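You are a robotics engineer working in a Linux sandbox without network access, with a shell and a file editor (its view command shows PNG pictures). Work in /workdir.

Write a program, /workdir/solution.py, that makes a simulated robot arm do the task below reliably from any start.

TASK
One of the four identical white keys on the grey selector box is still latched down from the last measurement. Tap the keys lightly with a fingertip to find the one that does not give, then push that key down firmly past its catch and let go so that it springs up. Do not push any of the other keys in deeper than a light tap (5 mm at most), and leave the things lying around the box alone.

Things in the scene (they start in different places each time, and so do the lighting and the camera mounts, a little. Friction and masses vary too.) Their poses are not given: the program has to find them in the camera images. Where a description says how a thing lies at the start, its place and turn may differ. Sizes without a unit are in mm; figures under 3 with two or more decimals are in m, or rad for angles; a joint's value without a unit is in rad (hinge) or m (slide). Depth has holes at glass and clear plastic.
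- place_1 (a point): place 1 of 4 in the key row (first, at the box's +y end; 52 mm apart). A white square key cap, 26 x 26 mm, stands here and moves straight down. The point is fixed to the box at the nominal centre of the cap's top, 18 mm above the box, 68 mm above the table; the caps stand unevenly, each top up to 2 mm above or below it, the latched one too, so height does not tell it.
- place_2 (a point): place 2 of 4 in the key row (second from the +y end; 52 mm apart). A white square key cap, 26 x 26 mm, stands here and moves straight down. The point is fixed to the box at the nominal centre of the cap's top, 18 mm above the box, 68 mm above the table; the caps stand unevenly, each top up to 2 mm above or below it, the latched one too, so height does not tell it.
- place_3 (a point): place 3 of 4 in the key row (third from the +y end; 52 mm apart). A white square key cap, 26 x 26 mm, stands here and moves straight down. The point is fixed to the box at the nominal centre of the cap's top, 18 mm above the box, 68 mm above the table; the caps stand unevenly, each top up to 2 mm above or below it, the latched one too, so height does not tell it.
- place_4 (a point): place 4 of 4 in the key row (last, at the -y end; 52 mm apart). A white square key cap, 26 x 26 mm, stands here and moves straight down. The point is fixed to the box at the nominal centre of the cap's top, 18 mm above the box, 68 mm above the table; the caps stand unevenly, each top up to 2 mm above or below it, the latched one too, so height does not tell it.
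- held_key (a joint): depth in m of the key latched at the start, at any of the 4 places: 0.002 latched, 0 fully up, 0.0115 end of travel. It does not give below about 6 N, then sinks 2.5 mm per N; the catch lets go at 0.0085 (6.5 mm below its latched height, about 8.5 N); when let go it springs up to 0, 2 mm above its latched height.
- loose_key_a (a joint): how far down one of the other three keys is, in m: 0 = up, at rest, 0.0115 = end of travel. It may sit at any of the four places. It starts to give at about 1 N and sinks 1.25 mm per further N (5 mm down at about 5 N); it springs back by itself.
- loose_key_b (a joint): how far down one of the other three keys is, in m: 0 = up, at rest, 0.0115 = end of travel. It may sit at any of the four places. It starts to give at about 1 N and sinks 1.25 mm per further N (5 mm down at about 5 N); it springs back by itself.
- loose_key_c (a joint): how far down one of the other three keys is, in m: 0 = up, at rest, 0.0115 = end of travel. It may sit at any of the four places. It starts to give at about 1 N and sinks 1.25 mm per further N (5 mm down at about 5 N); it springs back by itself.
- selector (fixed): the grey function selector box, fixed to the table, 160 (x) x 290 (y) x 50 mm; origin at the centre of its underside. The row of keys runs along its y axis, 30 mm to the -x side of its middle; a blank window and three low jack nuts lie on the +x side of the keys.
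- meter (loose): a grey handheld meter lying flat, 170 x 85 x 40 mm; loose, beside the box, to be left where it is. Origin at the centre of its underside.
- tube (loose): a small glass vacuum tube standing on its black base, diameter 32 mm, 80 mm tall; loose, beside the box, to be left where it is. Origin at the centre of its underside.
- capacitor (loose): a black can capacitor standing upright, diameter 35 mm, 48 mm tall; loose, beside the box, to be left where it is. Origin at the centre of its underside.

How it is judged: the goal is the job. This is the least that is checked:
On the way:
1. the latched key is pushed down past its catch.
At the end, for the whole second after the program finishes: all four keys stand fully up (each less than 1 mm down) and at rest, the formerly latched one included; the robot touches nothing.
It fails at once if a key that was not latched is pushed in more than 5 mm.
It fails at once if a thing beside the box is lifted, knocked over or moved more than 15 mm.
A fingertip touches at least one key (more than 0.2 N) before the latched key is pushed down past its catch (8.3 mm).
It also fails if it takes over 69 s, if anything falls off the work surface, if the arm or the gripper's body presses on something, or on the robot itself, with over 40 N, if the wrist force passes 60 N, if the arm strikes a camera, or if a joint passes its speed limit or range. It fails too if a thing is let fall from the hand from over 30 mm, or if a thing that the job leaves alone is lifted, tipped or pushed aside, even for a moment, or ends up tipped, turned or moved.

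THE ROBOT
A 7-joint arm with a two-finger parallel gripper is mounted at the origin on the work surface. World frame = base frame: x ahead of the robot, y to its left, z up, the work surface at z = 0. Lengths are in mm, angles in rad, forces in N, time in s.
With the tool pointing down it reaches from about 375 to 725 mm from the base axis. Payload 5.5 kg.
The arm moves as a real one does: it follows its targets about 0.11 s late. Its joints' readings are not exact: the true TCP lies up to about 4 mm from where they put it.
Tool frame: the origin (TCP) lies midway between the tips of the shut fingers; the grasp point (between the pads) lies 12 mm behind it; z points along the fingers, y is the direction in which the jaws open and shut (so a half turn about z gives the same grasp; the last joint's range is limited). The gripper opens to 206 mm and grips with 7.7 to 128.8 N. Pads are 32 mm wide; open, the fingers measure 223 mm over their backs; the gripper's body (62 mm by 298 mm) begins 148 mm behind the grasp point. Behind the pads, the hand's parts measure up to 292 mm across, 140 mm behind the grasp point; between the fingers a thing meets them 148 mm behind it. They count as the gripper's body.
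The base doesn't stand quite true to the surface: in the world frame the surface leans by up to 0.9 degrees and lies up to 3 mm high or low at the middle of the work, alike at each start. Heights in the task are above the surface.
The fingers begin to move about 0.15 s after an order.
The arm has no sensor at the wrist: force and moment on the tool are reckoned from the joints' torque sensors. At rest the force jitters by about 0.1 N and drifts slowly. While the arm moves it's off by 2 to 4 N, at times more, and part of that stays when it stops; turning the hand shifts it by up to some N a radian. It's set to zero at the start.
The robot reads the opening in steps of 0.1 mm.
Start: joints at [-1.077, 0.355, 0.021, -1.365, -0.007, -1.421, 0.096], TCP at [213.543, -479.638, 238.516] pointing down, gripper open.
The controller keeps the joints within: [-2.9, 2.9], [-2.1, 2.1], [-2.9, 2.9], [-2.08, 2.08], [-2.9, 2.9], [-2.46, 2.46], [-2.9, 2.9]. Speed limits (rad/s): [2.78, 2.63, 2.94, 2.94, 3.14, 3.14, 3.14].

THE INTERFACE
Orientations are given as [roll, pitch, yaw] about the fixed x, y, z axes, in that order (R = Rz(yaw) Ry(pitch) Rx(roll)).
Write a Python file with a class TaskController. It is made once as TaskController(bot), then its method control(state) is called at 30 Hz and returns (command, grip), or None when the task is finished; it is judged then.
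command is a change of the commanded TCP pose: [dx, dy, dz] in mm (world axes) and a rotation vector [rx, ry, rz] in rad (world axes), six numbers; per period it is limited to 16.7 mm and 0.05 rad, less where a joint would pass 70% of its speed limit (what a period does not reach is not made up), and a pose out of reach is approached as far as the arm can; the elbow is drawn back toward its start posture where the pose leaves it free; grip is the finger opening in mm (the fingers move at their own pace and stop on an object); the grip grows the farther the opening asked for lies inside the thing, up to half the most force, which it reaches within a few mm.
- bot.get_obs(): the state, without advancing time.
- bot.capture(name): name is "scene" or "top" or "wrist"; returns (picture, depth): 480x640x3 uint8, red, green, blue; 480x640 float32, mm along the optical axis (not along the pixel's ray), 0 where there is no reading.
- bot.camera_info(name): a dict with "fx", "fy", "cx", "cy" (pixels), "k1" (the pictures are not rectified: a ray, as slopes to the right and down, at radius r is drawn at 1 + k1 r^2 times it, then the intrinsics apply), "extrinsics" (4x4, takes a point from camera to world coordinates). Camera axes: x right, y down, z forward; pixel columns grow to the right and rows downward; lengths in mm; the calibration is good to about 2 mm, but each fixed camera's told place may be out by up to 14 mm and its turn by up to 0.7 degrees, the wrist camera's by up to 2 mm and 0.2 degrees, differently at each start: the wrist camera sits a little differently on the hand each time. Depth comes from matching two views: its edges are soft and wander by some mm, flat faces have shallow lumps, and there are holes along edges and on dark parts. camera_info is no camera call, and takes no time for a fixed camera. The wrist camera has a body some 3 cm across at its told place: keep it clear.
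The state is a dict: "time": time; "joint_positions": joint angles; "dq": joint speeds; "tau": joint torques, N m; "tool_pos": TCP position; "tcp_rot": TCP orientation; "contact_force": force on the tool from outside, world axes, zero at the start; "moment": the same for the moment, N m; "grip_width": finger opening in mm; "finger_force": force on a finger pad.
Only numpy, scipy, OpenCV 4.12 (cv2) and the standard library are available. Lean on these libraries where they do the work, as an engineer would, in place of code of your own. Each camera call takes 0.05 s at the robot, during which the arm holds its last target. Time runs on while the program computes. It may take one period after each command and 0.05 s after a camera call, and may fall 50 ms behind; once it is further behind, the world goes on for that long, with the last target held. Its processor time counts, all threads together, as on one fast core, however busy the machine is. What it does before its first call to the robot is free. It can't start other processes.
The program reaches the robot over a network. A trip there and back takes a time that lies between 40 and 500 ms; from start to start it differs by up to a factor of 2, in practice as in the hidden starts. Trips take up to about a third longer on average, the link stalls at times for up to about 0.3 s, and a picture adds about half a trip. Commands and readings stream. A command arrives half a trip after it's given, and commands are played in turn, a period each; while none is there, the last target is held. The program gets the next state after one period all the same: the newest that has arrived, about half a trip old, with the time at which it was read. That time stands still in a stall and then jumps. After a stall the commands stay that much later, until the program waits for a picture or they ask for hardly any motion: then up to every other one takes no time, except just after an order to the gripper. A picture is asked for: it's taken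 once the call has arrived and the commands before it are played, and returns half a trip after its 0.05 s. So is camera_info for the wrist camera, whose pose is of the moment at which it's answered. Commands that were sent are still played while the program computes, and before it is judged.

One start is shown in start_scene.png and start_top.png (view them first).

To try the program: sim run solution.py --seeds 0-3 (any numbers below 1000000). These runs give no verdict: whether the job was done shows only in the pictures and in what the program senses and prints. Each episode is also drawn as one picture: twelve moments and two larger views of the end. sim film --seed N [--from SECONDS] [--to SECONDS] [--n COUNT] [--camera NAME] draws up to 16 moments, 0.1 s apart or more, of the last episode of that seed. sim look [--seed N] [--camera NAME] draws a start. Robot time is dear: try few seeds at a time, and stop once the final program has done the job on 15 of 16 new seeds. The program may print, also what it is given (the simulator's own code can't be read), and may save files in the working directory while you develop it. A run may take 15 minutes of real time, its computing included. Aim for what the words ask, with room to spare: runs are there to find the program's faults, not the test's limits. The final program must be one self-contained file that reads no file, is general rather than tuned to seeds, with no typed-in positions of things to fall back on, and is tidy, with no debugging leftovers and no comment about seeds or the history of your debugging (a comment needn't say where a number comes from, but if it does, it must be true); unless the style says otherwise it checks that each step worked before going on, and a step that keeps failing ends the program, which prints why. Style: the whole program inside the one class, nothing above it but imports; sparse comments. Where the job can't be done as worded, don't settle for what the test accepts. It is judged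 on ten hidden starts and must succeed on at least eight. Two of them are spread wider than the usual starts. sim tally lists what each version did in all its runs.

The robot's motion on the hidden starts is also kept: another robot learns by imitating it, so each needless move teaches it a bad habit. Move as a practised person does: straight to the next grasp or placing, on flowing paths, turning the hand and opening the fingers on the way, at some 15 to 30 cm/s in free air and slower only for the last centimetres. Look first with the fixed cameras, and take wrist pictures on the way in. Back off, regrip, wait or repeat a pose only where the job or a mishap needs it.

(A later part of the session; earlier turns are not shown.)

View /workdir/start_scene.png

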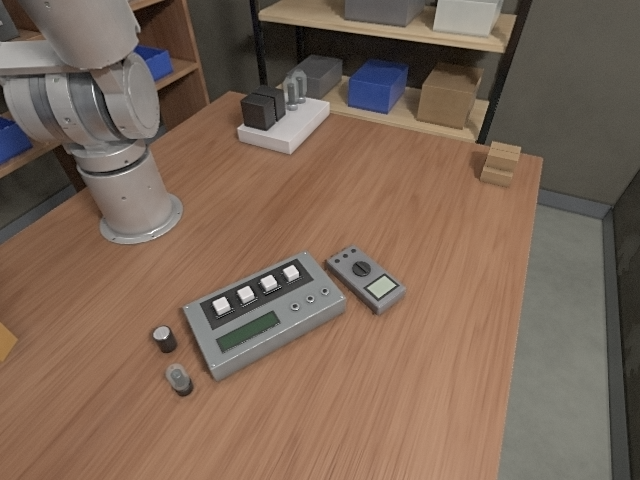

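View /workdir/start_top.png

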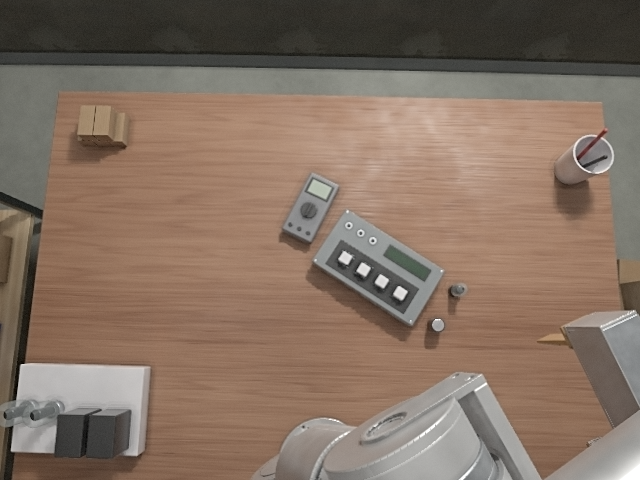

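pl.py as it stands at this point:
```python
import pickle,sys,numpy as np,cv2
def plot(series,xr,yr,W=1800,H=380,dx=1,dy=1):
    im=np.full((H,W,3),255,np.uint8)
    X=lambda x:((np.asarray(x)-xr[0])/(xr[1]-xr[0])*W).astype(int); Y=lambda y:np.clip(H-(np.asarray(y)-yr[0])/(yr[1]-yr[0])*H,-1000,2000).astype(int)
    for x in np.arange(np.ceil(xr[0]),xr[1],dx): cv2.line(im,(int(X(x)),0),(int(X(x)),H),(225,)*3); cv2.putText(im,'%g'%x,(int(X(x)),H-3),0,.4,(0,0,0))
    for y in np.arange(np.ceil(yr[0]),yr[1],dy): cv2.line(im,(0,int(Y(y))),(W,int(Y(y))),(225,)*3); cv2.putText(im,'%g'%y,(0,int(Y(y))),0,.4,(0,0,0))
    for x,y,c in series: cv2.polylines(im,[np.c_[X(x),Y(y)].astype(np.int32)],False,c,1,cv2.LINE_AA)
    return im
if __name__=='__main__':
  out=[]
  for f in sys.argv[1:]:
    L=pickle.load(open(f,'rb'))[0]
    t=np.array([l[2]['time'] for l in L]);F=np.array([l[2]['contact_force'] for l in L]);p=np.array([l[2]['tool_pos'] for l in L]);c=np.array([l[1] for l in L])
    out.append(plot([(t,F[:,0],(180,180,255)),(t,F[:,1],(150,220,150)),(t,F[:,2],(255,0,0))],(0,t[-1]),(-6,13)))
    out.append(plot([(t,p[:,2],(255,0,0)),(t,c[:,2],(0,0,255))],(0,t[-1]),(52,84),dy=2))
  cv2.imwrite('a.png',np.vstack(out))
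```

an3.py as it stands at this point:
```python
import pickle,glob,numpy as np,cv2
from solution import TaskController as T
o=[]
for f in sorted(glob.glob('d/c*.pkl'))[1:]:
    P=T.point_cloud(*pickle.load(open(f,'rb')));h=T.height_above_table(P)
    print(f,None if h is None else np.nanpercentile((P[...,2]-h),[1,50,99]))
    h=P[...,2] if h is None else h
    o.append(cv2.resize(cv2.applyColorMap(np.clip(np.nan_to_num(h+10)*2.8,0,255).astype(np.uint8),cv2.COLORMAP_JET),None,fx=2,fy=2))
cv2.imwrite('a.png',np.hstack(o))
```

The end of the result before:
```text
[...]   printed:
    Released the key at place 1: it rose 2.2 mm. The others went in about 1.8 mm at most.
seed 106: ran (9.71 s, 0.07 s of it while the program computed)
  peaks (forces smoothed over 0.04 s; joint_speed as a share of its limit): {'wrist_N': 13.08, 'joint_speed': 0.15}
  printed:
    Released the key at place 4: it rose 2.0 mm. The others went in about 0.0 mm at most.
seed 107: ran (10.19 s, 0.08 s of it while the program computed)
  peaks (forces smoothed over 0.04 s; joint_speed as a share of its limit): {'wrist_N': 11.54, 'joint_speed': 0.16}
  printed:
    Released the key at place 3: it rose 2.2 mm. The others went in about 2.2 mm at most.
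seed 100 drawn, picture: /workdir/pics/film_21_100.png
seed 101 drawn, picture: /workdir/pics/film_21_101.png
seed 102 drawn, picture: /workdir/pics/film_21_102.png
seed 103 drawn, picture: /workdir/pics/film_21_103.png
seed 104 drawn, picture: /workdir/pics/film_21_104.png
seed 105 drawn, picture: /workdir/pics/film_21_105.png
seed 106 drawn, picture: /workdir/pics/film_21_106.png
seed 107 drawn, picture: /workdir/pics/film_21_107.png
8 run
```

```bash
cd /workdir; rm d/c*.pkl d/r*.pkl; cat solution.py tail.txt > dev.py; sim run dev.py --seeds 101; python3 pl.py d/r*.pkl; cp a.png b.png; python3 an3.py; python3 -c "
import pickle,glob,numpy as np
L=pickle.load(open(glob.glob('d/r*.pkl')[0],'rb'))[0]
for l in L[-45:]: print(round(l[2]['time'],2),np.round(l[2]['tool_pos'],1),np.round(l[2]['tcp_rot'],4),round(2*l[2]['finger_force'],2))"
```

View /workdir/a.png

View /workdir/b.png

```text
seed 101: ran (11.52 s, 0.09 s of it while the program computed)
  peaks (forces smoothed over 0.04 s; joint_speed as a share of its limit): {'wrist_N': 12.11, 'joint_speed': 0.16}
  printed:
    top [[616.3, -22.2, 64.5], [594.9, 25.6, 65.7], [576.4, 74.0, 65.3], [554.8, 120.4, 63.8]]
    wrist [[611.2, -23.3, 65.9], [591.0, 24.4, 67.1], [571.4, 71.6, 67.9], [551.6, 119.7, 68.2]]
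    tap 6.1 False err -0.44
    tap 7.5 True err -1.17
    wrist [[610.6, -22.3, 65.7], [590.8, 24.2, 68.3], [570.6, 72.1, 67.6], [550.6, 119.3, 67.7]]
    Released the key at place 3: it rose 1.4 mm. The others went in about 1.7 mm at most.
    peak loads {0: 2.17, 1: 8.96, 2: 0}
    /workdir/d/r1799221423370.pkl
seed 101 drawn, picture: /workdir/pics/film_22_101.png
1 run
d/c1799221423294.pkl [-6.71637769 -2.46108976  2.16449023]
d/c1799221423353.pkl [-6.53568966 -2.30111393  2.34178261]
8.22 [591.1  22.9  59.5] [3.1411e+00 2.0000e-04 4.0570e-01] 8.73
8.25 [591.1  22.9  59.1] [3.1411e+00 3.0000e-04 4.0570e-01] 8.61
8.28 [591.   22.9  58.9] [3.1411e+00 3.0000e-04 4.0580e-01] 8.69
8.32 [591.   22.9  58.6] [3.1411e+00 3.0000e-04 4.0580e-01] 8.75
8.35 [591.   22.9  58.6] [3.1411e+00 2.0000e-04 4.0580e-01] 8.77
8.38 [591.   22.8  58.5] [3.141e+00 2.000e-04 4.058e-01] 8.78
8.42 [591.   22.9  58.5] [3.141e+00 1.000e-04 4.059e-01] 8.78
8.45 [591.   22.9  58.5] [3.141  0.     0.4059] 8.78
8.47 [591.   22.9  58.4] [ 3.1409e+00 -1.0000e-04  4.0590e-01] 8.78
8.52 [591.   22.9  58.4] [ 3.1409e+00 -1.0000e-04  4.0590e-01] 8.78
8.55 [590.9  22.9  58.4] [ 3.1408e+00 -2.0000e-04  4.0600e-01] 8.79
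8.58 [590.9  22.9  58.3] [ 3.1408e+00 -2.0000e-04  4.0600e-01] 8.8
8.62 [590.9  22.9  58.3] [ 3.1408e+00 -3.0000e-04  4.0600e-01] 8.81
8.65 [590.9  22.8  58.2] [ 3.1408e+00 -3.0000e-04  4.0600e-01] 8.82
8.68 [590.9  22.9  58.2] [ 3.1407e+00 -4.0000e-04  4.0610e-01] 8.83
8.71 [590.9  22.9  58.1] [ 3.1407e+00 -4.0000e-04  4.0610e-01] 8.84
8.75 [590.9  22.9  58.1] [ 3.1407e+00 -5.0000e-04  4.0610e-01] 8.86
8.78 [590.8  22.9  58. ] [ 3.1407e+00 -5.0000e-04  4.0620e-01] 8.87
8.82 [590.8  22.9  58. ] [ 3.1406e+00 -5.0000e-04  4.0620e-01] 8.88
8.85 [590.8  22.8  57.9] [ 3.1406e+00 -6.0000e-04  4.0620e-01] 8.89
8.88 [590.8  22.9  57.9] [ 3.1406e+00 -6.0000e-04  4.0620e-01] 8.9
8.92 [590.8  22.8  57.8] [ 3.1406e+00 -6.0000e-04  4.0630e-01] 8.91
8.95 [590.8  22.9  57.8] [ 3.1405e+00 -7.0000e-04  4.0630e-01] 8.91
8.98 [590.8  22.8  57.8] [ 3.1405e+00 -7.0000e-04  4.0630e-01] 8.91
9.02 [590.8  22.9  57.8] [ 3.1405e+00 -8.0000e-04  4.0630e-01] 8.91
9.05 [590.9  22.9  57.9] [ 3.1405e+00 -1.0000e-03  4.0630e-01] 8.93
9.08 [591.   22.9  58. ] [ 3.1405e+00 -1.3000e-03  4.0630e-01] 8.96
9.12 [590.9  22.9  58.3] [ 3.1407e+00 -9.0000e-04  4.0620e-01] 8.73
9.15 [590.8  22.9  58.8] [ 3.141e+00 -3.000e-04  4.062e-01] 8.3
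9.18 [590.7  22.9  60.2] [3.1413e+00 1.0000e-04 4.0630e-01] 7.53
9.22 [590.5  22.9  62.7] [-3.1415e+00  7.0000e-04  4.0650e-01] 6.37
9.25 [589.8  22.9  66.4] [-3.1409e+00  1.7000e-03  4.0680e-01] 4.78
9.28 [588.4  23.   71. ] [-3.14    0.0034  0.4071] 0.0
9.32 [586.6  23.   76.6] [-3.1391  0.0052  0.4075] 0.0
9.35 [585.1  22.9  83. ] [-3.1386  0.006   0.4081] 0.0
9.38 [583.7  22.8  90. ] [-3.1386  0.006   0.409 ] 0.0
9.41 [582.7  22.7  95.7] [-3.1387  0.0056  0.4097] 0.0
9.45 [581.   22.6 105.5] [-3.139   0.0045  0.4109] 0.0
9.48 [579.6  22.3 113.5] [-3.1393  0.0035  0.4118] 0.0
9.52 [578.1  22.  121.3] [-3.1398e+00  2.3000e-03  4.1260e-01] 0.0
9.55 [576.5  21.5 128.9] [-3.1402e+00  1.1000e-03  4.1320e-01] 0.0
9.58 [574.9  20.9 136. ] [-3.1406e+00 -1.0000e-04  4.1360e-01] 0.0
9.62 [573.3  20.2 142.4] [-3.141e+00 -1.100e-03  4.138e-01] 0.0
9.65 [571.8  19.5 148.1] [-3.1414e+00 -2.0000e-03  4.1380e-01] 0.0
9.68 [570.1  18.7 153. ] [ 3.1416e+00 -2.4000e-03  4.1380e-01] 0.0
```

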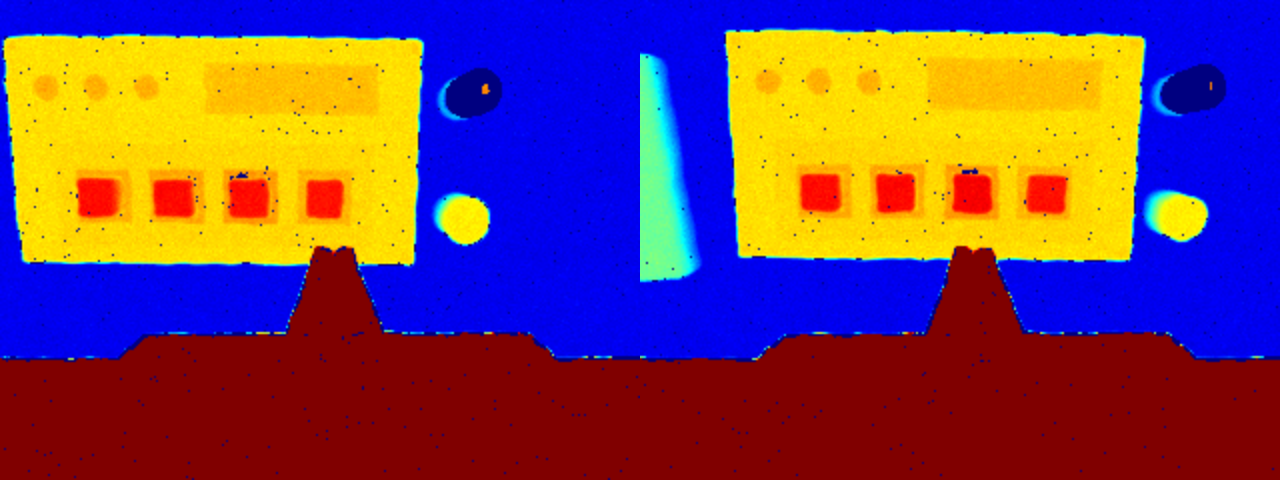

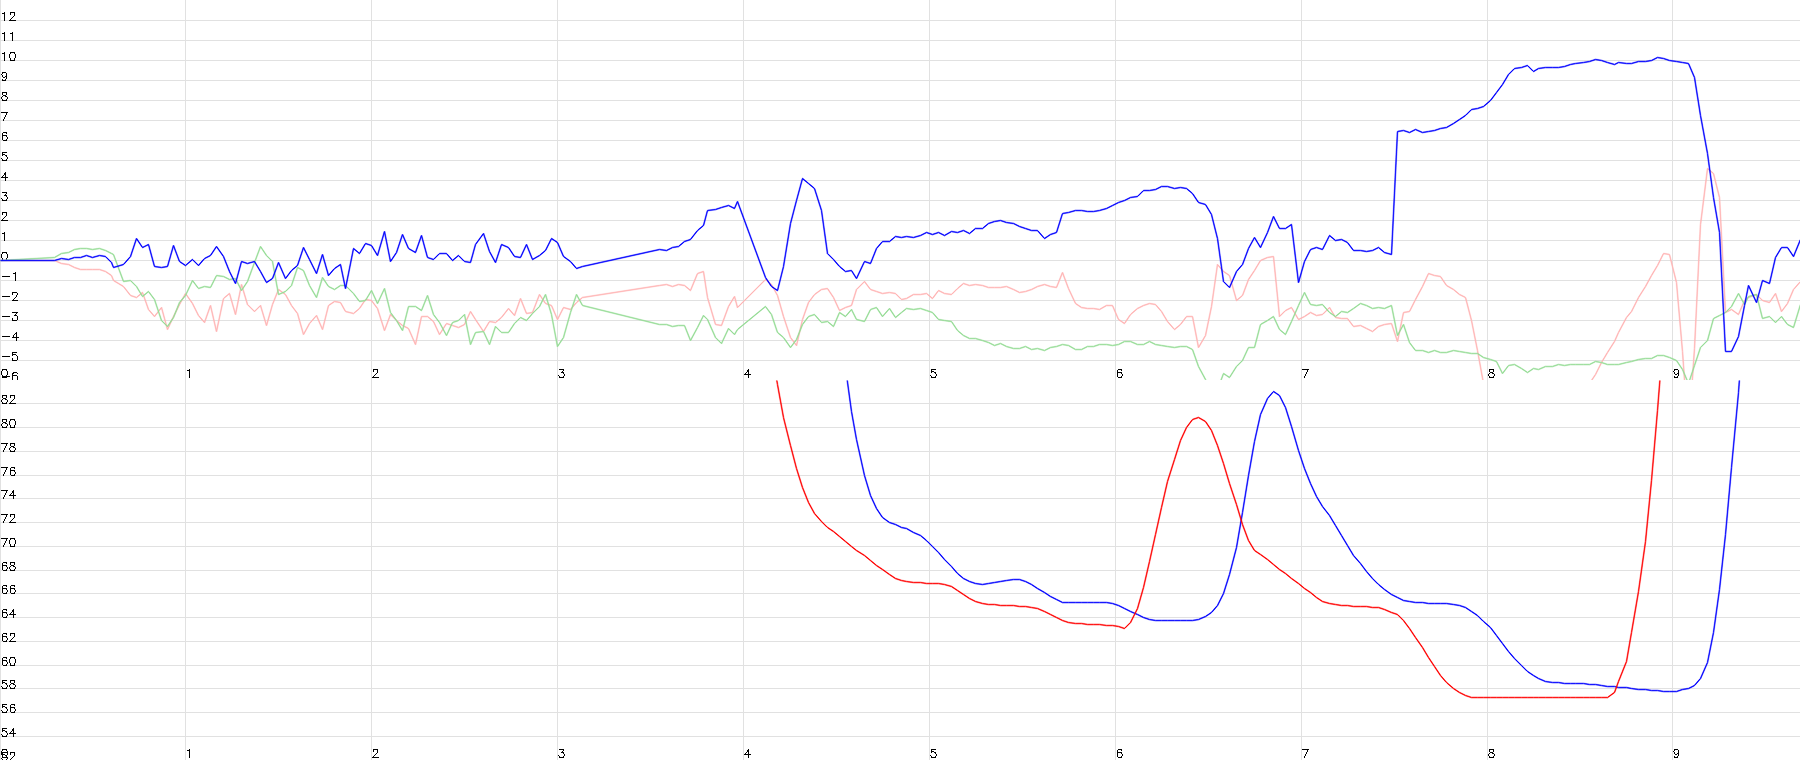

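```bash
cd /workdir; sim run solution.py --seeds 108-115 | grep -v drawn; cat solution.py; sim tally; ls pics | tail -30
```

```text
seed 108: ran (12.28 s, 0.08 s of it while the program computed)
  peaks (forces smoothed over 0.04 s; joint_speed as a share of its limit): {'wrist_N': 11.76, 'joint_speed': 0.17}
  printed:
    Released the key at place 2: it rose 2.1 mm. The others went in about 1.8 mm at most.
seed 109: ran (10.52 s, 0.08 s of it while the program computed)
  peaks (forces smoothed over 0.04 s; joint_speed as a share of its limit): {'wrist_N': 12.21, 'joint_speed': 0.18}
  printed:
    Released the key at place 3: it rose 1.8 mm. The others went in about 1.7 mm at most.
seed 110: ran (9.83 s, 0.08 s of it while the program computed)
  peaks (forces smoothed over 0.04 s; joint_speed as a share of its limit): {'wrist_N': 12.41, 'joint_speed': 0.16}
  printed:
    Released the key at place 3: it rose 1.9 mm. The others went in about 1.7 mm at most.
seed 111: ran (11.48 s, 0.08 s of it while the program computed)
  peaks (forces smoothed over 0.04 s; joint_speed as a share of its limit): {'wrist_N': 10.87, 'joint_speed': 0.15}
  printed:
    Released the key at place 2: it rose 1.8 mm. The others went in about 1.9 mm at most.
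seed 112: ran (11.79 s, 0.07 s of it while the program computed)
  peaks (forces smoothed over 0.04 s; joint_speed as a share of its limit): {'wrist_N': 10.47, 'joint_speed': 0.17}
  printed:
    Released the key at place 2: it rose 1.7 mm. The others went in about 1.8 mm at most.
seed 113: ran (8.87 s, 0.07 s of it while the program computed)
  peaks (forces smoothed over 0.04 s; joint_speed as a share of its limit): {'wrist_N': 11.68, 'joint_speed': 0.15}
  printed:
    Released the key at place 4: it rose 1.9 mm. The others went in about 0.0 mm at most.
seed 114: ran (7.04 s, 0.06 s of it while the program computed)
  peaks (forces smoothed over 0.04 s; joint_speed as a share of its limit): {'wrist_N': 10.19, 'joint_speed': 0.25}
  printed:
    Released the key at place 4: it rose 1.7 mm. The others went in about 0.0 mm at most.
seed 115: ran (12.44 s, 0.08 s of it while the program computed)
  peaks (forces smoothed over 0.04 s; joint_speed as a share of its limit): {'wrist_N': 10.68, 'joint_speed': 0.17}
  printed:
    Released the key at place 1: it rose 2.2 mm. The others went in about 3.1 mm at most.
8 run
import itertools

import cv2
import numpy as np
from scipy.interpolate import BPoly
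from scipy.spatial.transform import Rotation, Slerp


class TaskController:
    """Taps the keys in turn with the shut fingers and releases the latched one."""

    DT = 1 / 30
    UP = np.array([0.0, 0.0, 1.0])
    PITCH = 52.0
    MIN_REACH = 385.0
    CRUISE_SPEED = 280.0
    TAP_SPEED = 12.0
    CREEP_SPEED = 1.0
    VIEW_HEIGHT = 100.0
    VIEW_SETBACK = 30.0   # keeps the fingers from hiding the cap below them
    CAMERA_DOUBT = 3.2    # height doubt of a cap before any has been touched
    TOUCH_DOUBT = 0.5
    TAP_DEPTH = 2.2
    LEAD = 1.8            # how far a tap's target may run ahead of the newest reading
    GIVE = 0.6            # travel under a light load that shows a key is loose
    PUSH_DEPTH = 8.3      # between the catch (6.5) and the end of travel (9.5)
    SAG = 0.4             # the arm stops this much short of a downward target
    TOUCH_LOAD = 0.3
    LATCHED_LOAD = 5.2
    END_STOP_LOAD = 14.0

    def __init__(self, bot):
        self.bot = bot
        self.steps = self.run()
        self.state = None
        self.pos = None
        self.rot = None
        self.loads = []
        self.height_error = 0.0
        self.doubt = self.CAMERA_DOUBT

    def control(self, state):
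        self.state = state
        self.loads.append((state["tool_pos"], self.load()))
        command = next(self.steps, None)
        return None if command is None else (command, 0.0)

    # The job

    def run(self):
        self.pos = np.array(self.state["tool_pos"], float)
        self.rot = Rotation.from_euler("xyz", self.state["tcp_rot"])
        try:
            yield from self.release_latched_key()
        except RuntimeError as error:
            print("Stopped:", error)
            yield from self.sweep([self.pos] * 3 + [self.pos + 40 * self.UP] * 3, 0.6)

    def release_latched_key(self):
        caps = self.find_caps("top")
        if caps is None:
            caps = self.find_caps("scene")
        if caps is None:
            raise RuntimeError("the fixed cameras show no row of four keys")
        yield from self.travel(self.view_point(caps[0], caps), self.hand_rotation(caps))
        caps = yield from self.look()

        # Along the row, and once more if no key felt latched.
        for index in [0, 1, 2, 3, 2, 1, 0, 3]:
            latched, top = yield from self.tap(caps[index])
            if latched:
                break
        else:
            raise RuntimeError("every key gives: none feels latched")

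        for _ in range(3):
            yield from self.push(top)
            yield from self.rise(self.view_point(caps[index], caps))
            after = yield from self.look()
            risen = np.array([min(after, key=lambda a: np.linalg.norm(a - c))[2] - c[2] for c in caps])
            risen -= np.median(np.delete(risen, index))
            if risen.min() < -1.0:
                raise RuntimeError("a key stays down after its tap")
            if risen[index] > 1.2:
                break
            latched, top = yield from self.tap(caps[index])
            if not latched:
                yield from self.rise(self.view_point(caps[index], caps))
                break
        else:
            raise RuntimeError("the latched key does not spring up")
        heaviest = max(load for pos, load in self.loads if not self.is_over(pos, caps[index]))
        print(f"Released the key at place {4 - index}: it rose {risen[index]:.1f} mm. "
              f"The others went in about {self.loose_depth(heaviest):.1f} mm at most.")

    def tap(self, cap):
        """Presses a cap lightly; returns whether it is latched and the height of its top."""
        expected = cap[2] + self.height_error
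        yield from self.hop(np.array([cap[0], cap[1], expected + self.doubt + 2.5]))
        # Down to this height no reading is needed to keep the tap light.
        blind_floor = expected + self.doubt - self.TAP_DEPTH
        free_z, free_force, touch_z = self.pos[2], self.state["contact_force"][2], None
        last_time = self.state["time"]
        for _ in range(int(5 / self.DT)):
            z, load, force = self.state["tool_pos"][2], self.load(), self.state["contact_force"][2]
            floor, creep = blind_floor, 0.0
            # Readings come late: they may still be of the cap before.
            if self.is_over(self.state["tool_pos"], cap):
                if load < self.TOUCH_LOAD:
                    free_z, free_force, touch_z = z, force, None
                else:
                    touch_z = z if touch_z is None else touch_z
                    latched = load > self.LATCHED_LOAD and force - free_force > 3.0
                    if latched or touch_z - z > self.GIVE:
                        sunk = 2.5 * (load - 6.0) + 0.2 if latched else self.loose_depth(load)
                        top = max(min(z + sunk, free_z), touch_z)
                        self.height_error, self.doubt = top - cap[2], self.TOUCH_DOUBT
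                        return latched, top
                if touch_z is None and z < expected - self.doubt - 3.0:
                    break
                floor = min(blind_floor, z - self.LEAD)
                if self.state["time"] > last_time:
                    creep = self.CREEP_SPEED * self.DT
            last_time = self.state["time"]
            step = np.clip((self.pos[2] - floor) / 2, creep, self.TAP_SPEED * self.DT)
            yield self.step_to(self.pos - step * self.UP)
        raise RuntimeError("the fingertips feel no key where the camera saw one")

    def push(self, top):
        bottom = top - self.PUSH_DEPTH
        goal = np.array([self.pos[0], self.pos[1], bottom - self.SAG])
        yield from self.sweep([self.pos] * 2 + [goal] * 3, 0.5)
        for _ in range(int(2 / self.DT)):
            if self.state["tool_pos"][2] < bottom + 0.6 or self.load() > self.END_STOP_LOAD:
                return
            yield np.zeros(6)
        raise RuntimeError("the latched key does not go down to its catch")

    def load(self):
        # The two shut pads share the load on the tip.
        return 2 * self.state["finger_force"]

    @staticmethod
    def loose_depth(load):
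        return max(0.0, 1.25 * (load - 0.8))

    def is_over(self, pos, cap):
        return np.linalg.norm(pos[:2] - cap[:2]) < self.PITCH / 2

    # Seeing

    def look(self):
        for attempt in range(3):
            if attempt:
                yield from self.sweep([self.pos] * 3 + [self.pos + 40 * self.UP] * 3, 0.5)
            for _ in range(4):
                yield np.zeros(6)
            caps = self.find_caps("wrist")
            if caps is not None:
                # Takes up any motion lost to the arm's limits on the way here.
                reached = self.hand_pose()[:3, 3]
                if np.linalg.norm(reached - self.pos) > 4.0:
                    self.pos = reached
                return caps
        raise RuntimeError("the wrist camera shows no row of four keys")

    def find_caps(self, camera):
        """Centres of the four cap tops from the -y end on, or None."""
        _, depth = self.bot.capture(camera)
        hand_at_picture = self.hand_pose()
        info = dict(self.bot.camera_info(camera))
        if camera == "wrist":
            # The hand may settle a little between the picture and the told pose.
            info["extrinsics"] = hand_at_picture @ np.linalg.inv(self.hand_pose()) @ info["extrinsics"]
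        points = self.point_cloud(depth, info, 2 if camera == "wrist" else 1)
        height = self.height_above_table(points)
        if height is None:
            return None
        mask = ((height > 61) & (height < 80)).astype(np.uint8)
        mask = cv2.morphologyEx(mask, cv2.MORPH_OPEN, np.ones((3, 3), np.uint8))
        count, labels, stats, _ = cv2.connectedComponentsWithStats(mask)
        tops = []
        for label in range(1, count):
            x, y, w, h, area = stats[label]
            if area < 20:
                continue
            blob = points[y:y + h, x:x + w][labels[y:y + h, x:x + w] == label]
            blob = blob[blob[:, 2] > np.median(blob[:, 2]) - 3]
            sides = cv2.minAreaRect(blob[:, :2].astype(np.float32))[1]
            if min(sides) > 10 and max(sides) < 40:
                centre = blob[:, :2].mean(0)
                inner = np.argsort(np.linalg.norm(blob[:, :2] - centre, axis=1))[:len(blob) // 2]
                tops.append([*centre, np.median(blob[inner, 2])])
        return self.fit_row(np.array(tops))

    def hand_pose(self):
        state = self.bot.get_obs()
        pose = np.eye(4)
        pose[:3, :3] = Rotation.from_euler("xyz", state["tcp_rot"]).as_matrix()
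        pose[:3, 3] = state["tool_pos"]
        return pose

    def fit_row(self, tops):
        offsets = self.PITCH * (np.arange(4)[:, None] - 1.5)
        best, best_error = None, 7.0
        for a, b in itertools.combinations(tops, 2):
            span = np.linalg.norm(b - a)
            if abs(span - 3 * self.PITCH) > 12:
                continue
            ideal = (a + b) / 2 + offsets * (b - a) / span
            row = tops[np.linalg.norm(tops - ideal[:, None], axis=2).argmin(1)]
            error = np.linalg.norm((row - ideal)[:, :2], axis=1).max()
            if error < best_error:
                best, best_error = row, error
        if best is None:
            return None
        return best if best[0, 1] < best[3, 1] else best[::-1]

    @staticmethod
    def point_cloud(depth, info, stride):
        depth = np.where(depth > 0, depth, np.nan)[::stride, ::stride, None]
        matrix = np.array([[info["fx"], 0, info["cx"]], [0, info["fy"], info["cy"]], [0, 0, stride]]) / stride
        rays, _ = cv2.initInverseRectificationMap(
            matrix, np.array([info["k1"], 0, 0, 0]), None, np.eye(3), depth.shape[1::-1], cv2.CV_32FC2)
        pose = np.asarray(info["extrinsics"])
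        return np.dstack([rays * depth, depth]) @ pose[:3, :3].T + pose[:3, 3]

    @staticmethod
    def height_above_table(points):
        sample = points[::4, ::4].reshape(-1, 3)
        sample = sample[(np.abs(sample[:, 2]) < 32) & (np.hypot(sample[:, 0], sample[:, 1]) < 850)]
        if len(sample) < 100:
            return None
        terms = np.c_[sample[:, :2], np.ones(len(sample))]
        inliers = np.abs(sample[:, 2] - np.median(sample[:, 2])) < 10
        for _ in range(4):
            plane = np.linalg.lstsq(terms[inliers], sample[inliers, 2], rcond=None)[0]
            residual = np.abs(terms @ plane - sample[:, 2])
            inliers = residual <= 3 * np.median(residual)
        return points[..., 2] - points[..., :2] @ plane[:2] - plane[2]

    # Moving

    def across_row(self, caps):
        along = caps[3] - caps[0]
        across = np.cross(along, self.UP)
        return across / np.linalg.norm(across)

    def hand_rotation(self, caps):
        across = self.across_row(caps)
        return Rotation.from_euler("xyz", [np.pi, 0, np.arctan2(across[1], across[0])])

    def view_point(self, cap, caps):
        point = cap + self.VIEW_HEIGHT * self.UP - self.VIEW_SETBACK * self.across_row(caps)
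        point[:2] *= max(1.0, self.MIN_REACH / np.linalg.norm(point[:2]))
        return point

    def step_to(self, pos, rot=None):
        rot = self.rot if rot is None else rot
        command = np.r_[pos - self.pos, (rot * self.rot.inv()).as_rotvec()]
        self.pos, self.rot = pos, rot
        return command

    def sweep(self, control_points, duration):
        """Follows a Bezier curve in time."""
        curve = BPoly(np.array(control_points)[:, None], [0, 1])
        for point in curve(np.linspace(0, 1, round(duration / self.DT) + 1)[1:]):
            yield self.step_to(point)

    def hop(self, goal):
        """Arcs over to a point above a cap and arrives going straight down at tap speed."""
        duration = 0.4 + np.linalg.norm(goal - self.pos) / 170
        if self.pos[2] < goal[2] + 20:
            arc = [self.pos + 22 * self.UP, goal + 22 * self.UP]
        else:
            arc = [self.pos * 0.6 + goal * 0.4, goal + 10 * self.UP]
        arrival = goal + self.TAP_SPEED * duration / 5 * self.UP
        yield from self.sweep([self.pos, self.pos, *arc, arrival, goal], duration)

    def rise(self, goal):
        yield from self.sweep([self.pos] * 3 + [self.pos + 60 * self.UP] + [goal] * 3, 0.9)

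    def travel(self, goal, rot):
        """Cruises to a pose, bowing away from the base only as far as the reach demands."""
        middle = (self.pos + goal) / 2
        outward = np.r_[middle[:2], 0] / np.linalg.norm(middle[:2])
        grid = np.linspace(0, 1, 100)
        for bow in range(0, 400, 10):
            path = BPoly(np.array([self.pos, middle + bow * outward, goal])[:, None], [0, 1])(grid)
            if np.linalg.norm(path[:, :2], axis=1).min() > self.MIN_REACH - 1:
                break
        arc = np.r_[0, np.cumsum(np.linalg.norm(np.diff(path, axis=0), axis=1))]
        cruise = np.ones(int(np.ceil(arc[-1] / self.CRUISE_SPEED / self.DT)))
        progress = np.cumsum(np.convolve(cruise, np.hanning(22)[1:-1]))
        turn = Slerp([0, 1], Rotation.concatenate([self.rot, rot]))
        for share in progress / progress[-1]:
            point = np.array([np.interp(share * arc[-1], arc, axis) for axis in path.T])
            yield self.step_to(point, turn(share))
version 1, probe.py: 3 runs, on seeds 0-2; peak wrist force 0 N, highest fall 0 mm, largest shift of a thing to be left alone 0 mm
version 2, exp.py: 2 runs, on seeds 0-1; peak wrist force 8 N, highest fall 0 mm, largest shift of a thing to be left alone 0 mm
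version 3, dev.py: 3 runs, on seeds 0-2; peak wrist force 12 N, highest fall 0 mm, largest shift of a thing to be left alone 0 mm
version 4, dev.py: 4 runs, on seeds 3-6; peak wrist force 12 N, highest fall 0 mm, largest shift of a thing to be left alone 0 mm
version 5, dev.py: 1 runs, on seeds 4; peak wrist force 11 N, highest fall 0 mm, largest shift of a thing to be left alone 0 mm
version 6, solution.py as it stands: 16 runs, on seeds 100-115; peak wrist force 13 N, highest fall 0 mm, largest shift of a thing to be left alone 0 mm
version 7, dev.py: 1 runs, on seeds 101; peak wrist force 12 N, highest fall 0 mm, largest shift of a thing to be left alone 0 mm
film_12_3.png
film_12_4.png
film_12_5.png
film_12_6.png
film_13_4.png
film_21_100.png
film_21_101.png
film_21_102.png
film_21_103.png
film_21_104.png
film_21_105.png
film_21_106.png
film_21_107.png
film_22_101.png
film_30_108.png
film_30_109.png
film_30_110.png
film_30_111.png
film_30_112.png
film_30_113.png
film_30_114.png
film_30_115.png
film_5_0.png
film_5_1.png
film_8_0.png
film_8_1.png
film_8_2.png
```

```bash
cd /workdir; rm d/c*.pkl d/r*.pkl; sim run dev.py --seeds 115; python3 pl.py d/r*.pkl
```

View /workdir/a.png

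View /workdir/pics/film_30_115.png

```text
seed 115: ran (12.44 s, 0.08 s of it while the program computed)
  peaks (forces smoothed over 0.04 s; joint_speed as a share of its limit): {'wrist_N': 10.68, 'joint_speed': 0.17}
  printed:
    top [[487.4, -81.8, 64.8], [484.0, -33.4, 65.7], [479.3, 21.6, 67.9], [474.5, 72.2, 64.8]]
    wrist [[488.8, -87.1, 61.5], [485.4, -35.4, 62.7], [480.7, 15.7, 64.8], [477.0, 67.4, 63.5]]
    tap 4.9 False err 3.82
    tap 6.2 False err 3.82
    tap 7.6 False err 3.49
    tap 8.9 True err 3.64
    wrist [[487.7, -85.3, 61.4], [484.2, -33.7, 62.5], [480.5, 18.0, 64.6], [476.2, 69.4, 65.5]]
    Released the key at place 1: it rose 2.2 mm. The others went in about 3.1 mm at most.
    peak loads {0: 3.28, 1: 2.28, 2: 2.27, 3: 8.89, 4: 0}
    /workdir/d/r1799221461095.pkl
seed 115 drawn, picture: /workdir/pics/film_31_115.png
1 run
```

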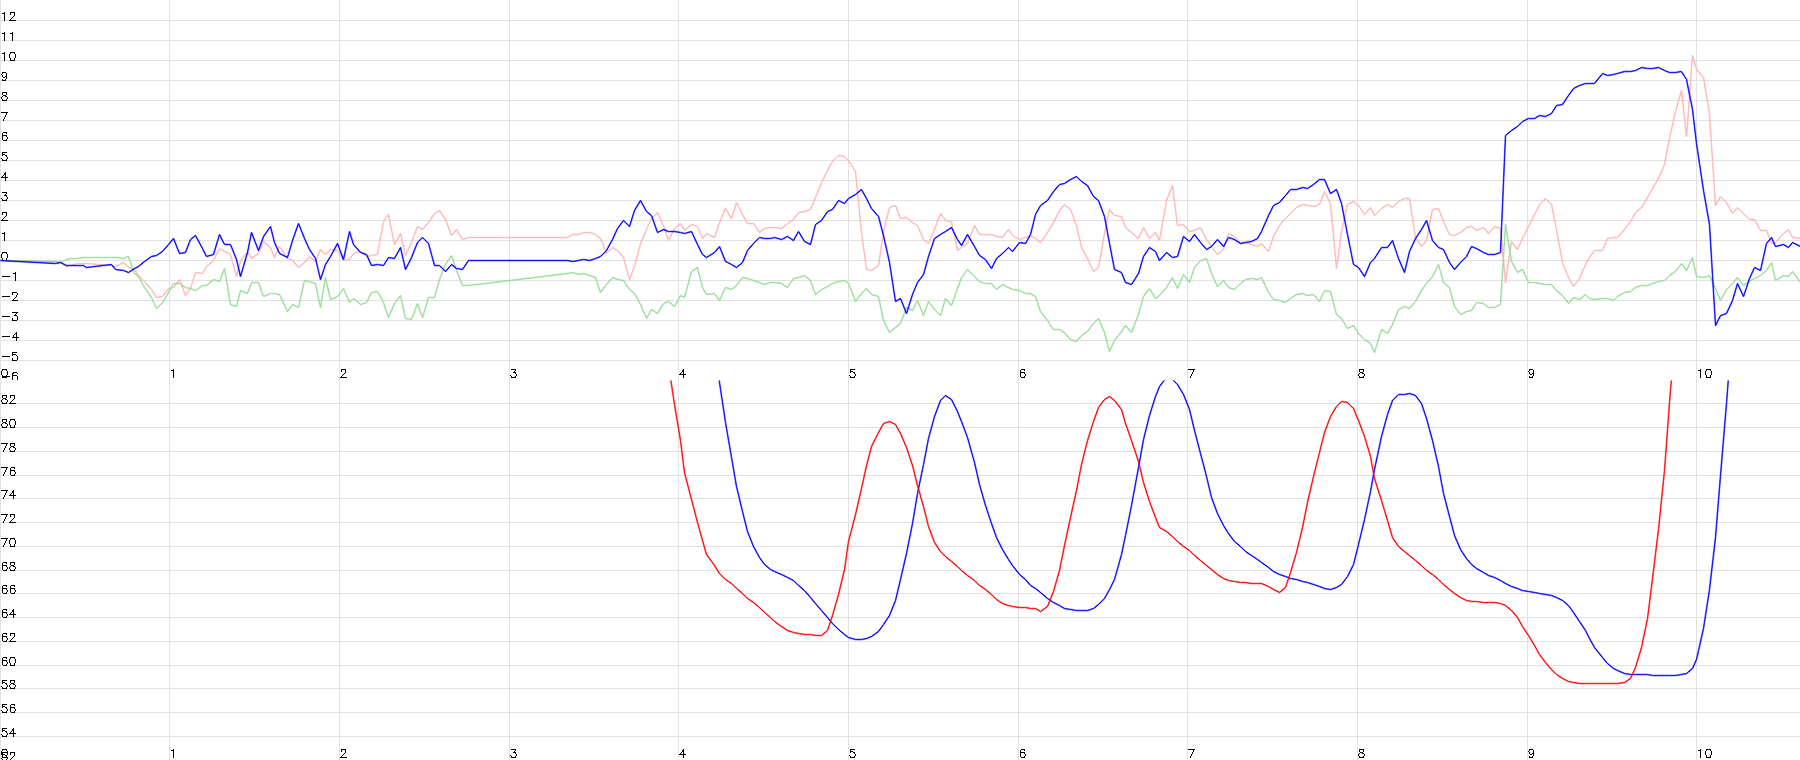

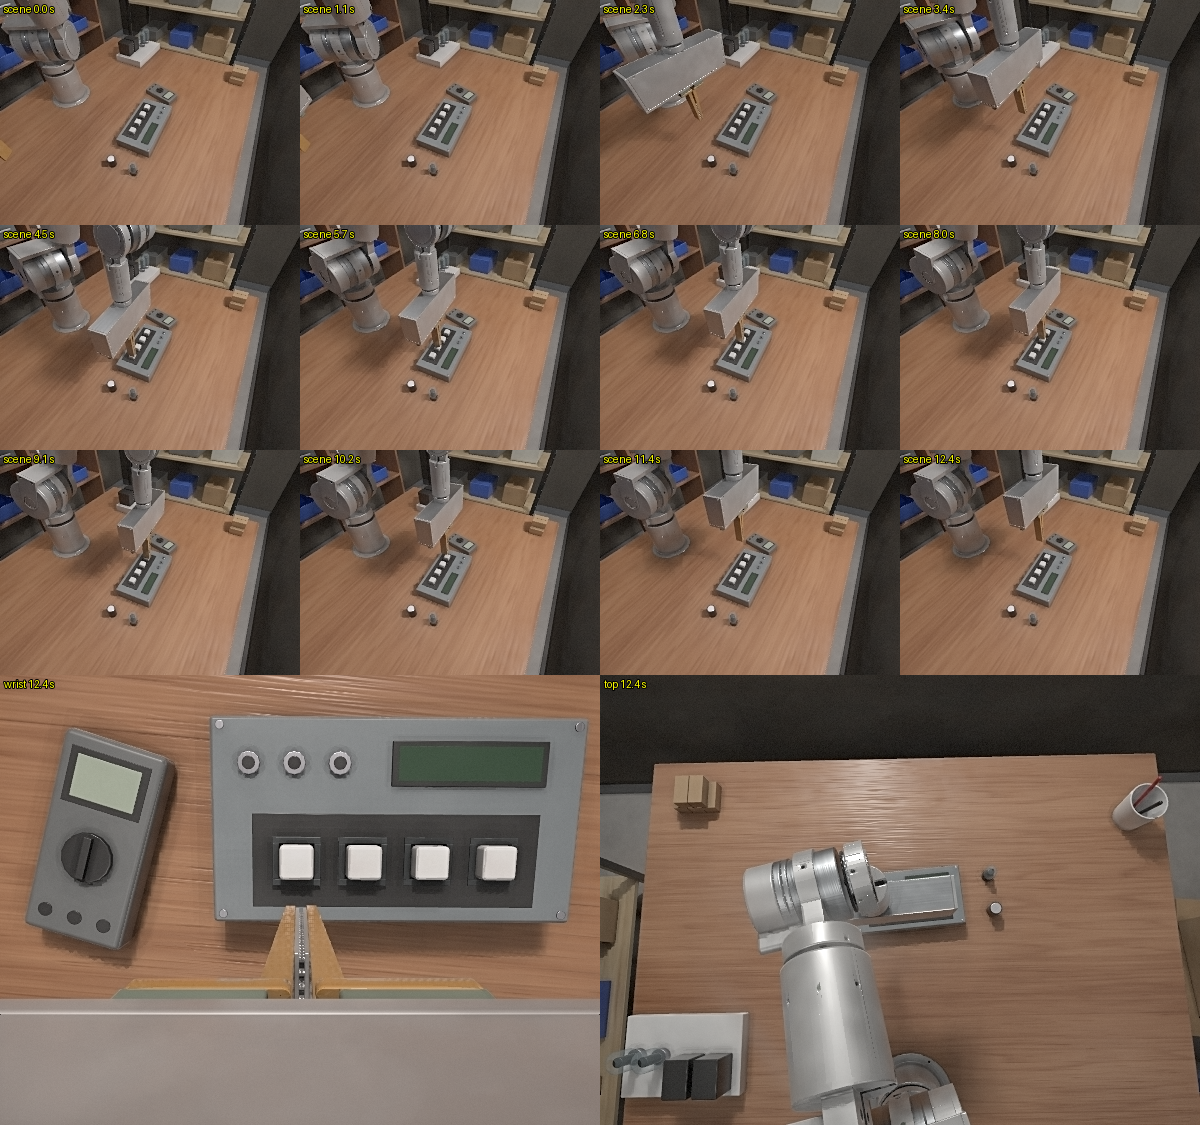

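```bash
cd /workdir; rm -rf d __pycache__ a.png b.png an*.py dev.py exp.py off.py pl.py probe.py tail.txt v.py; ls; sim tally | grep solution
```

```text
pics
solution.py
start_scene.png
start_top.png
version 6, solution.py as it stands: 16 runs, on seeds 100-115; peak wrist force 13 N, highest fall 0 mm, largest shift of a thing to be left alone 0 mm
```

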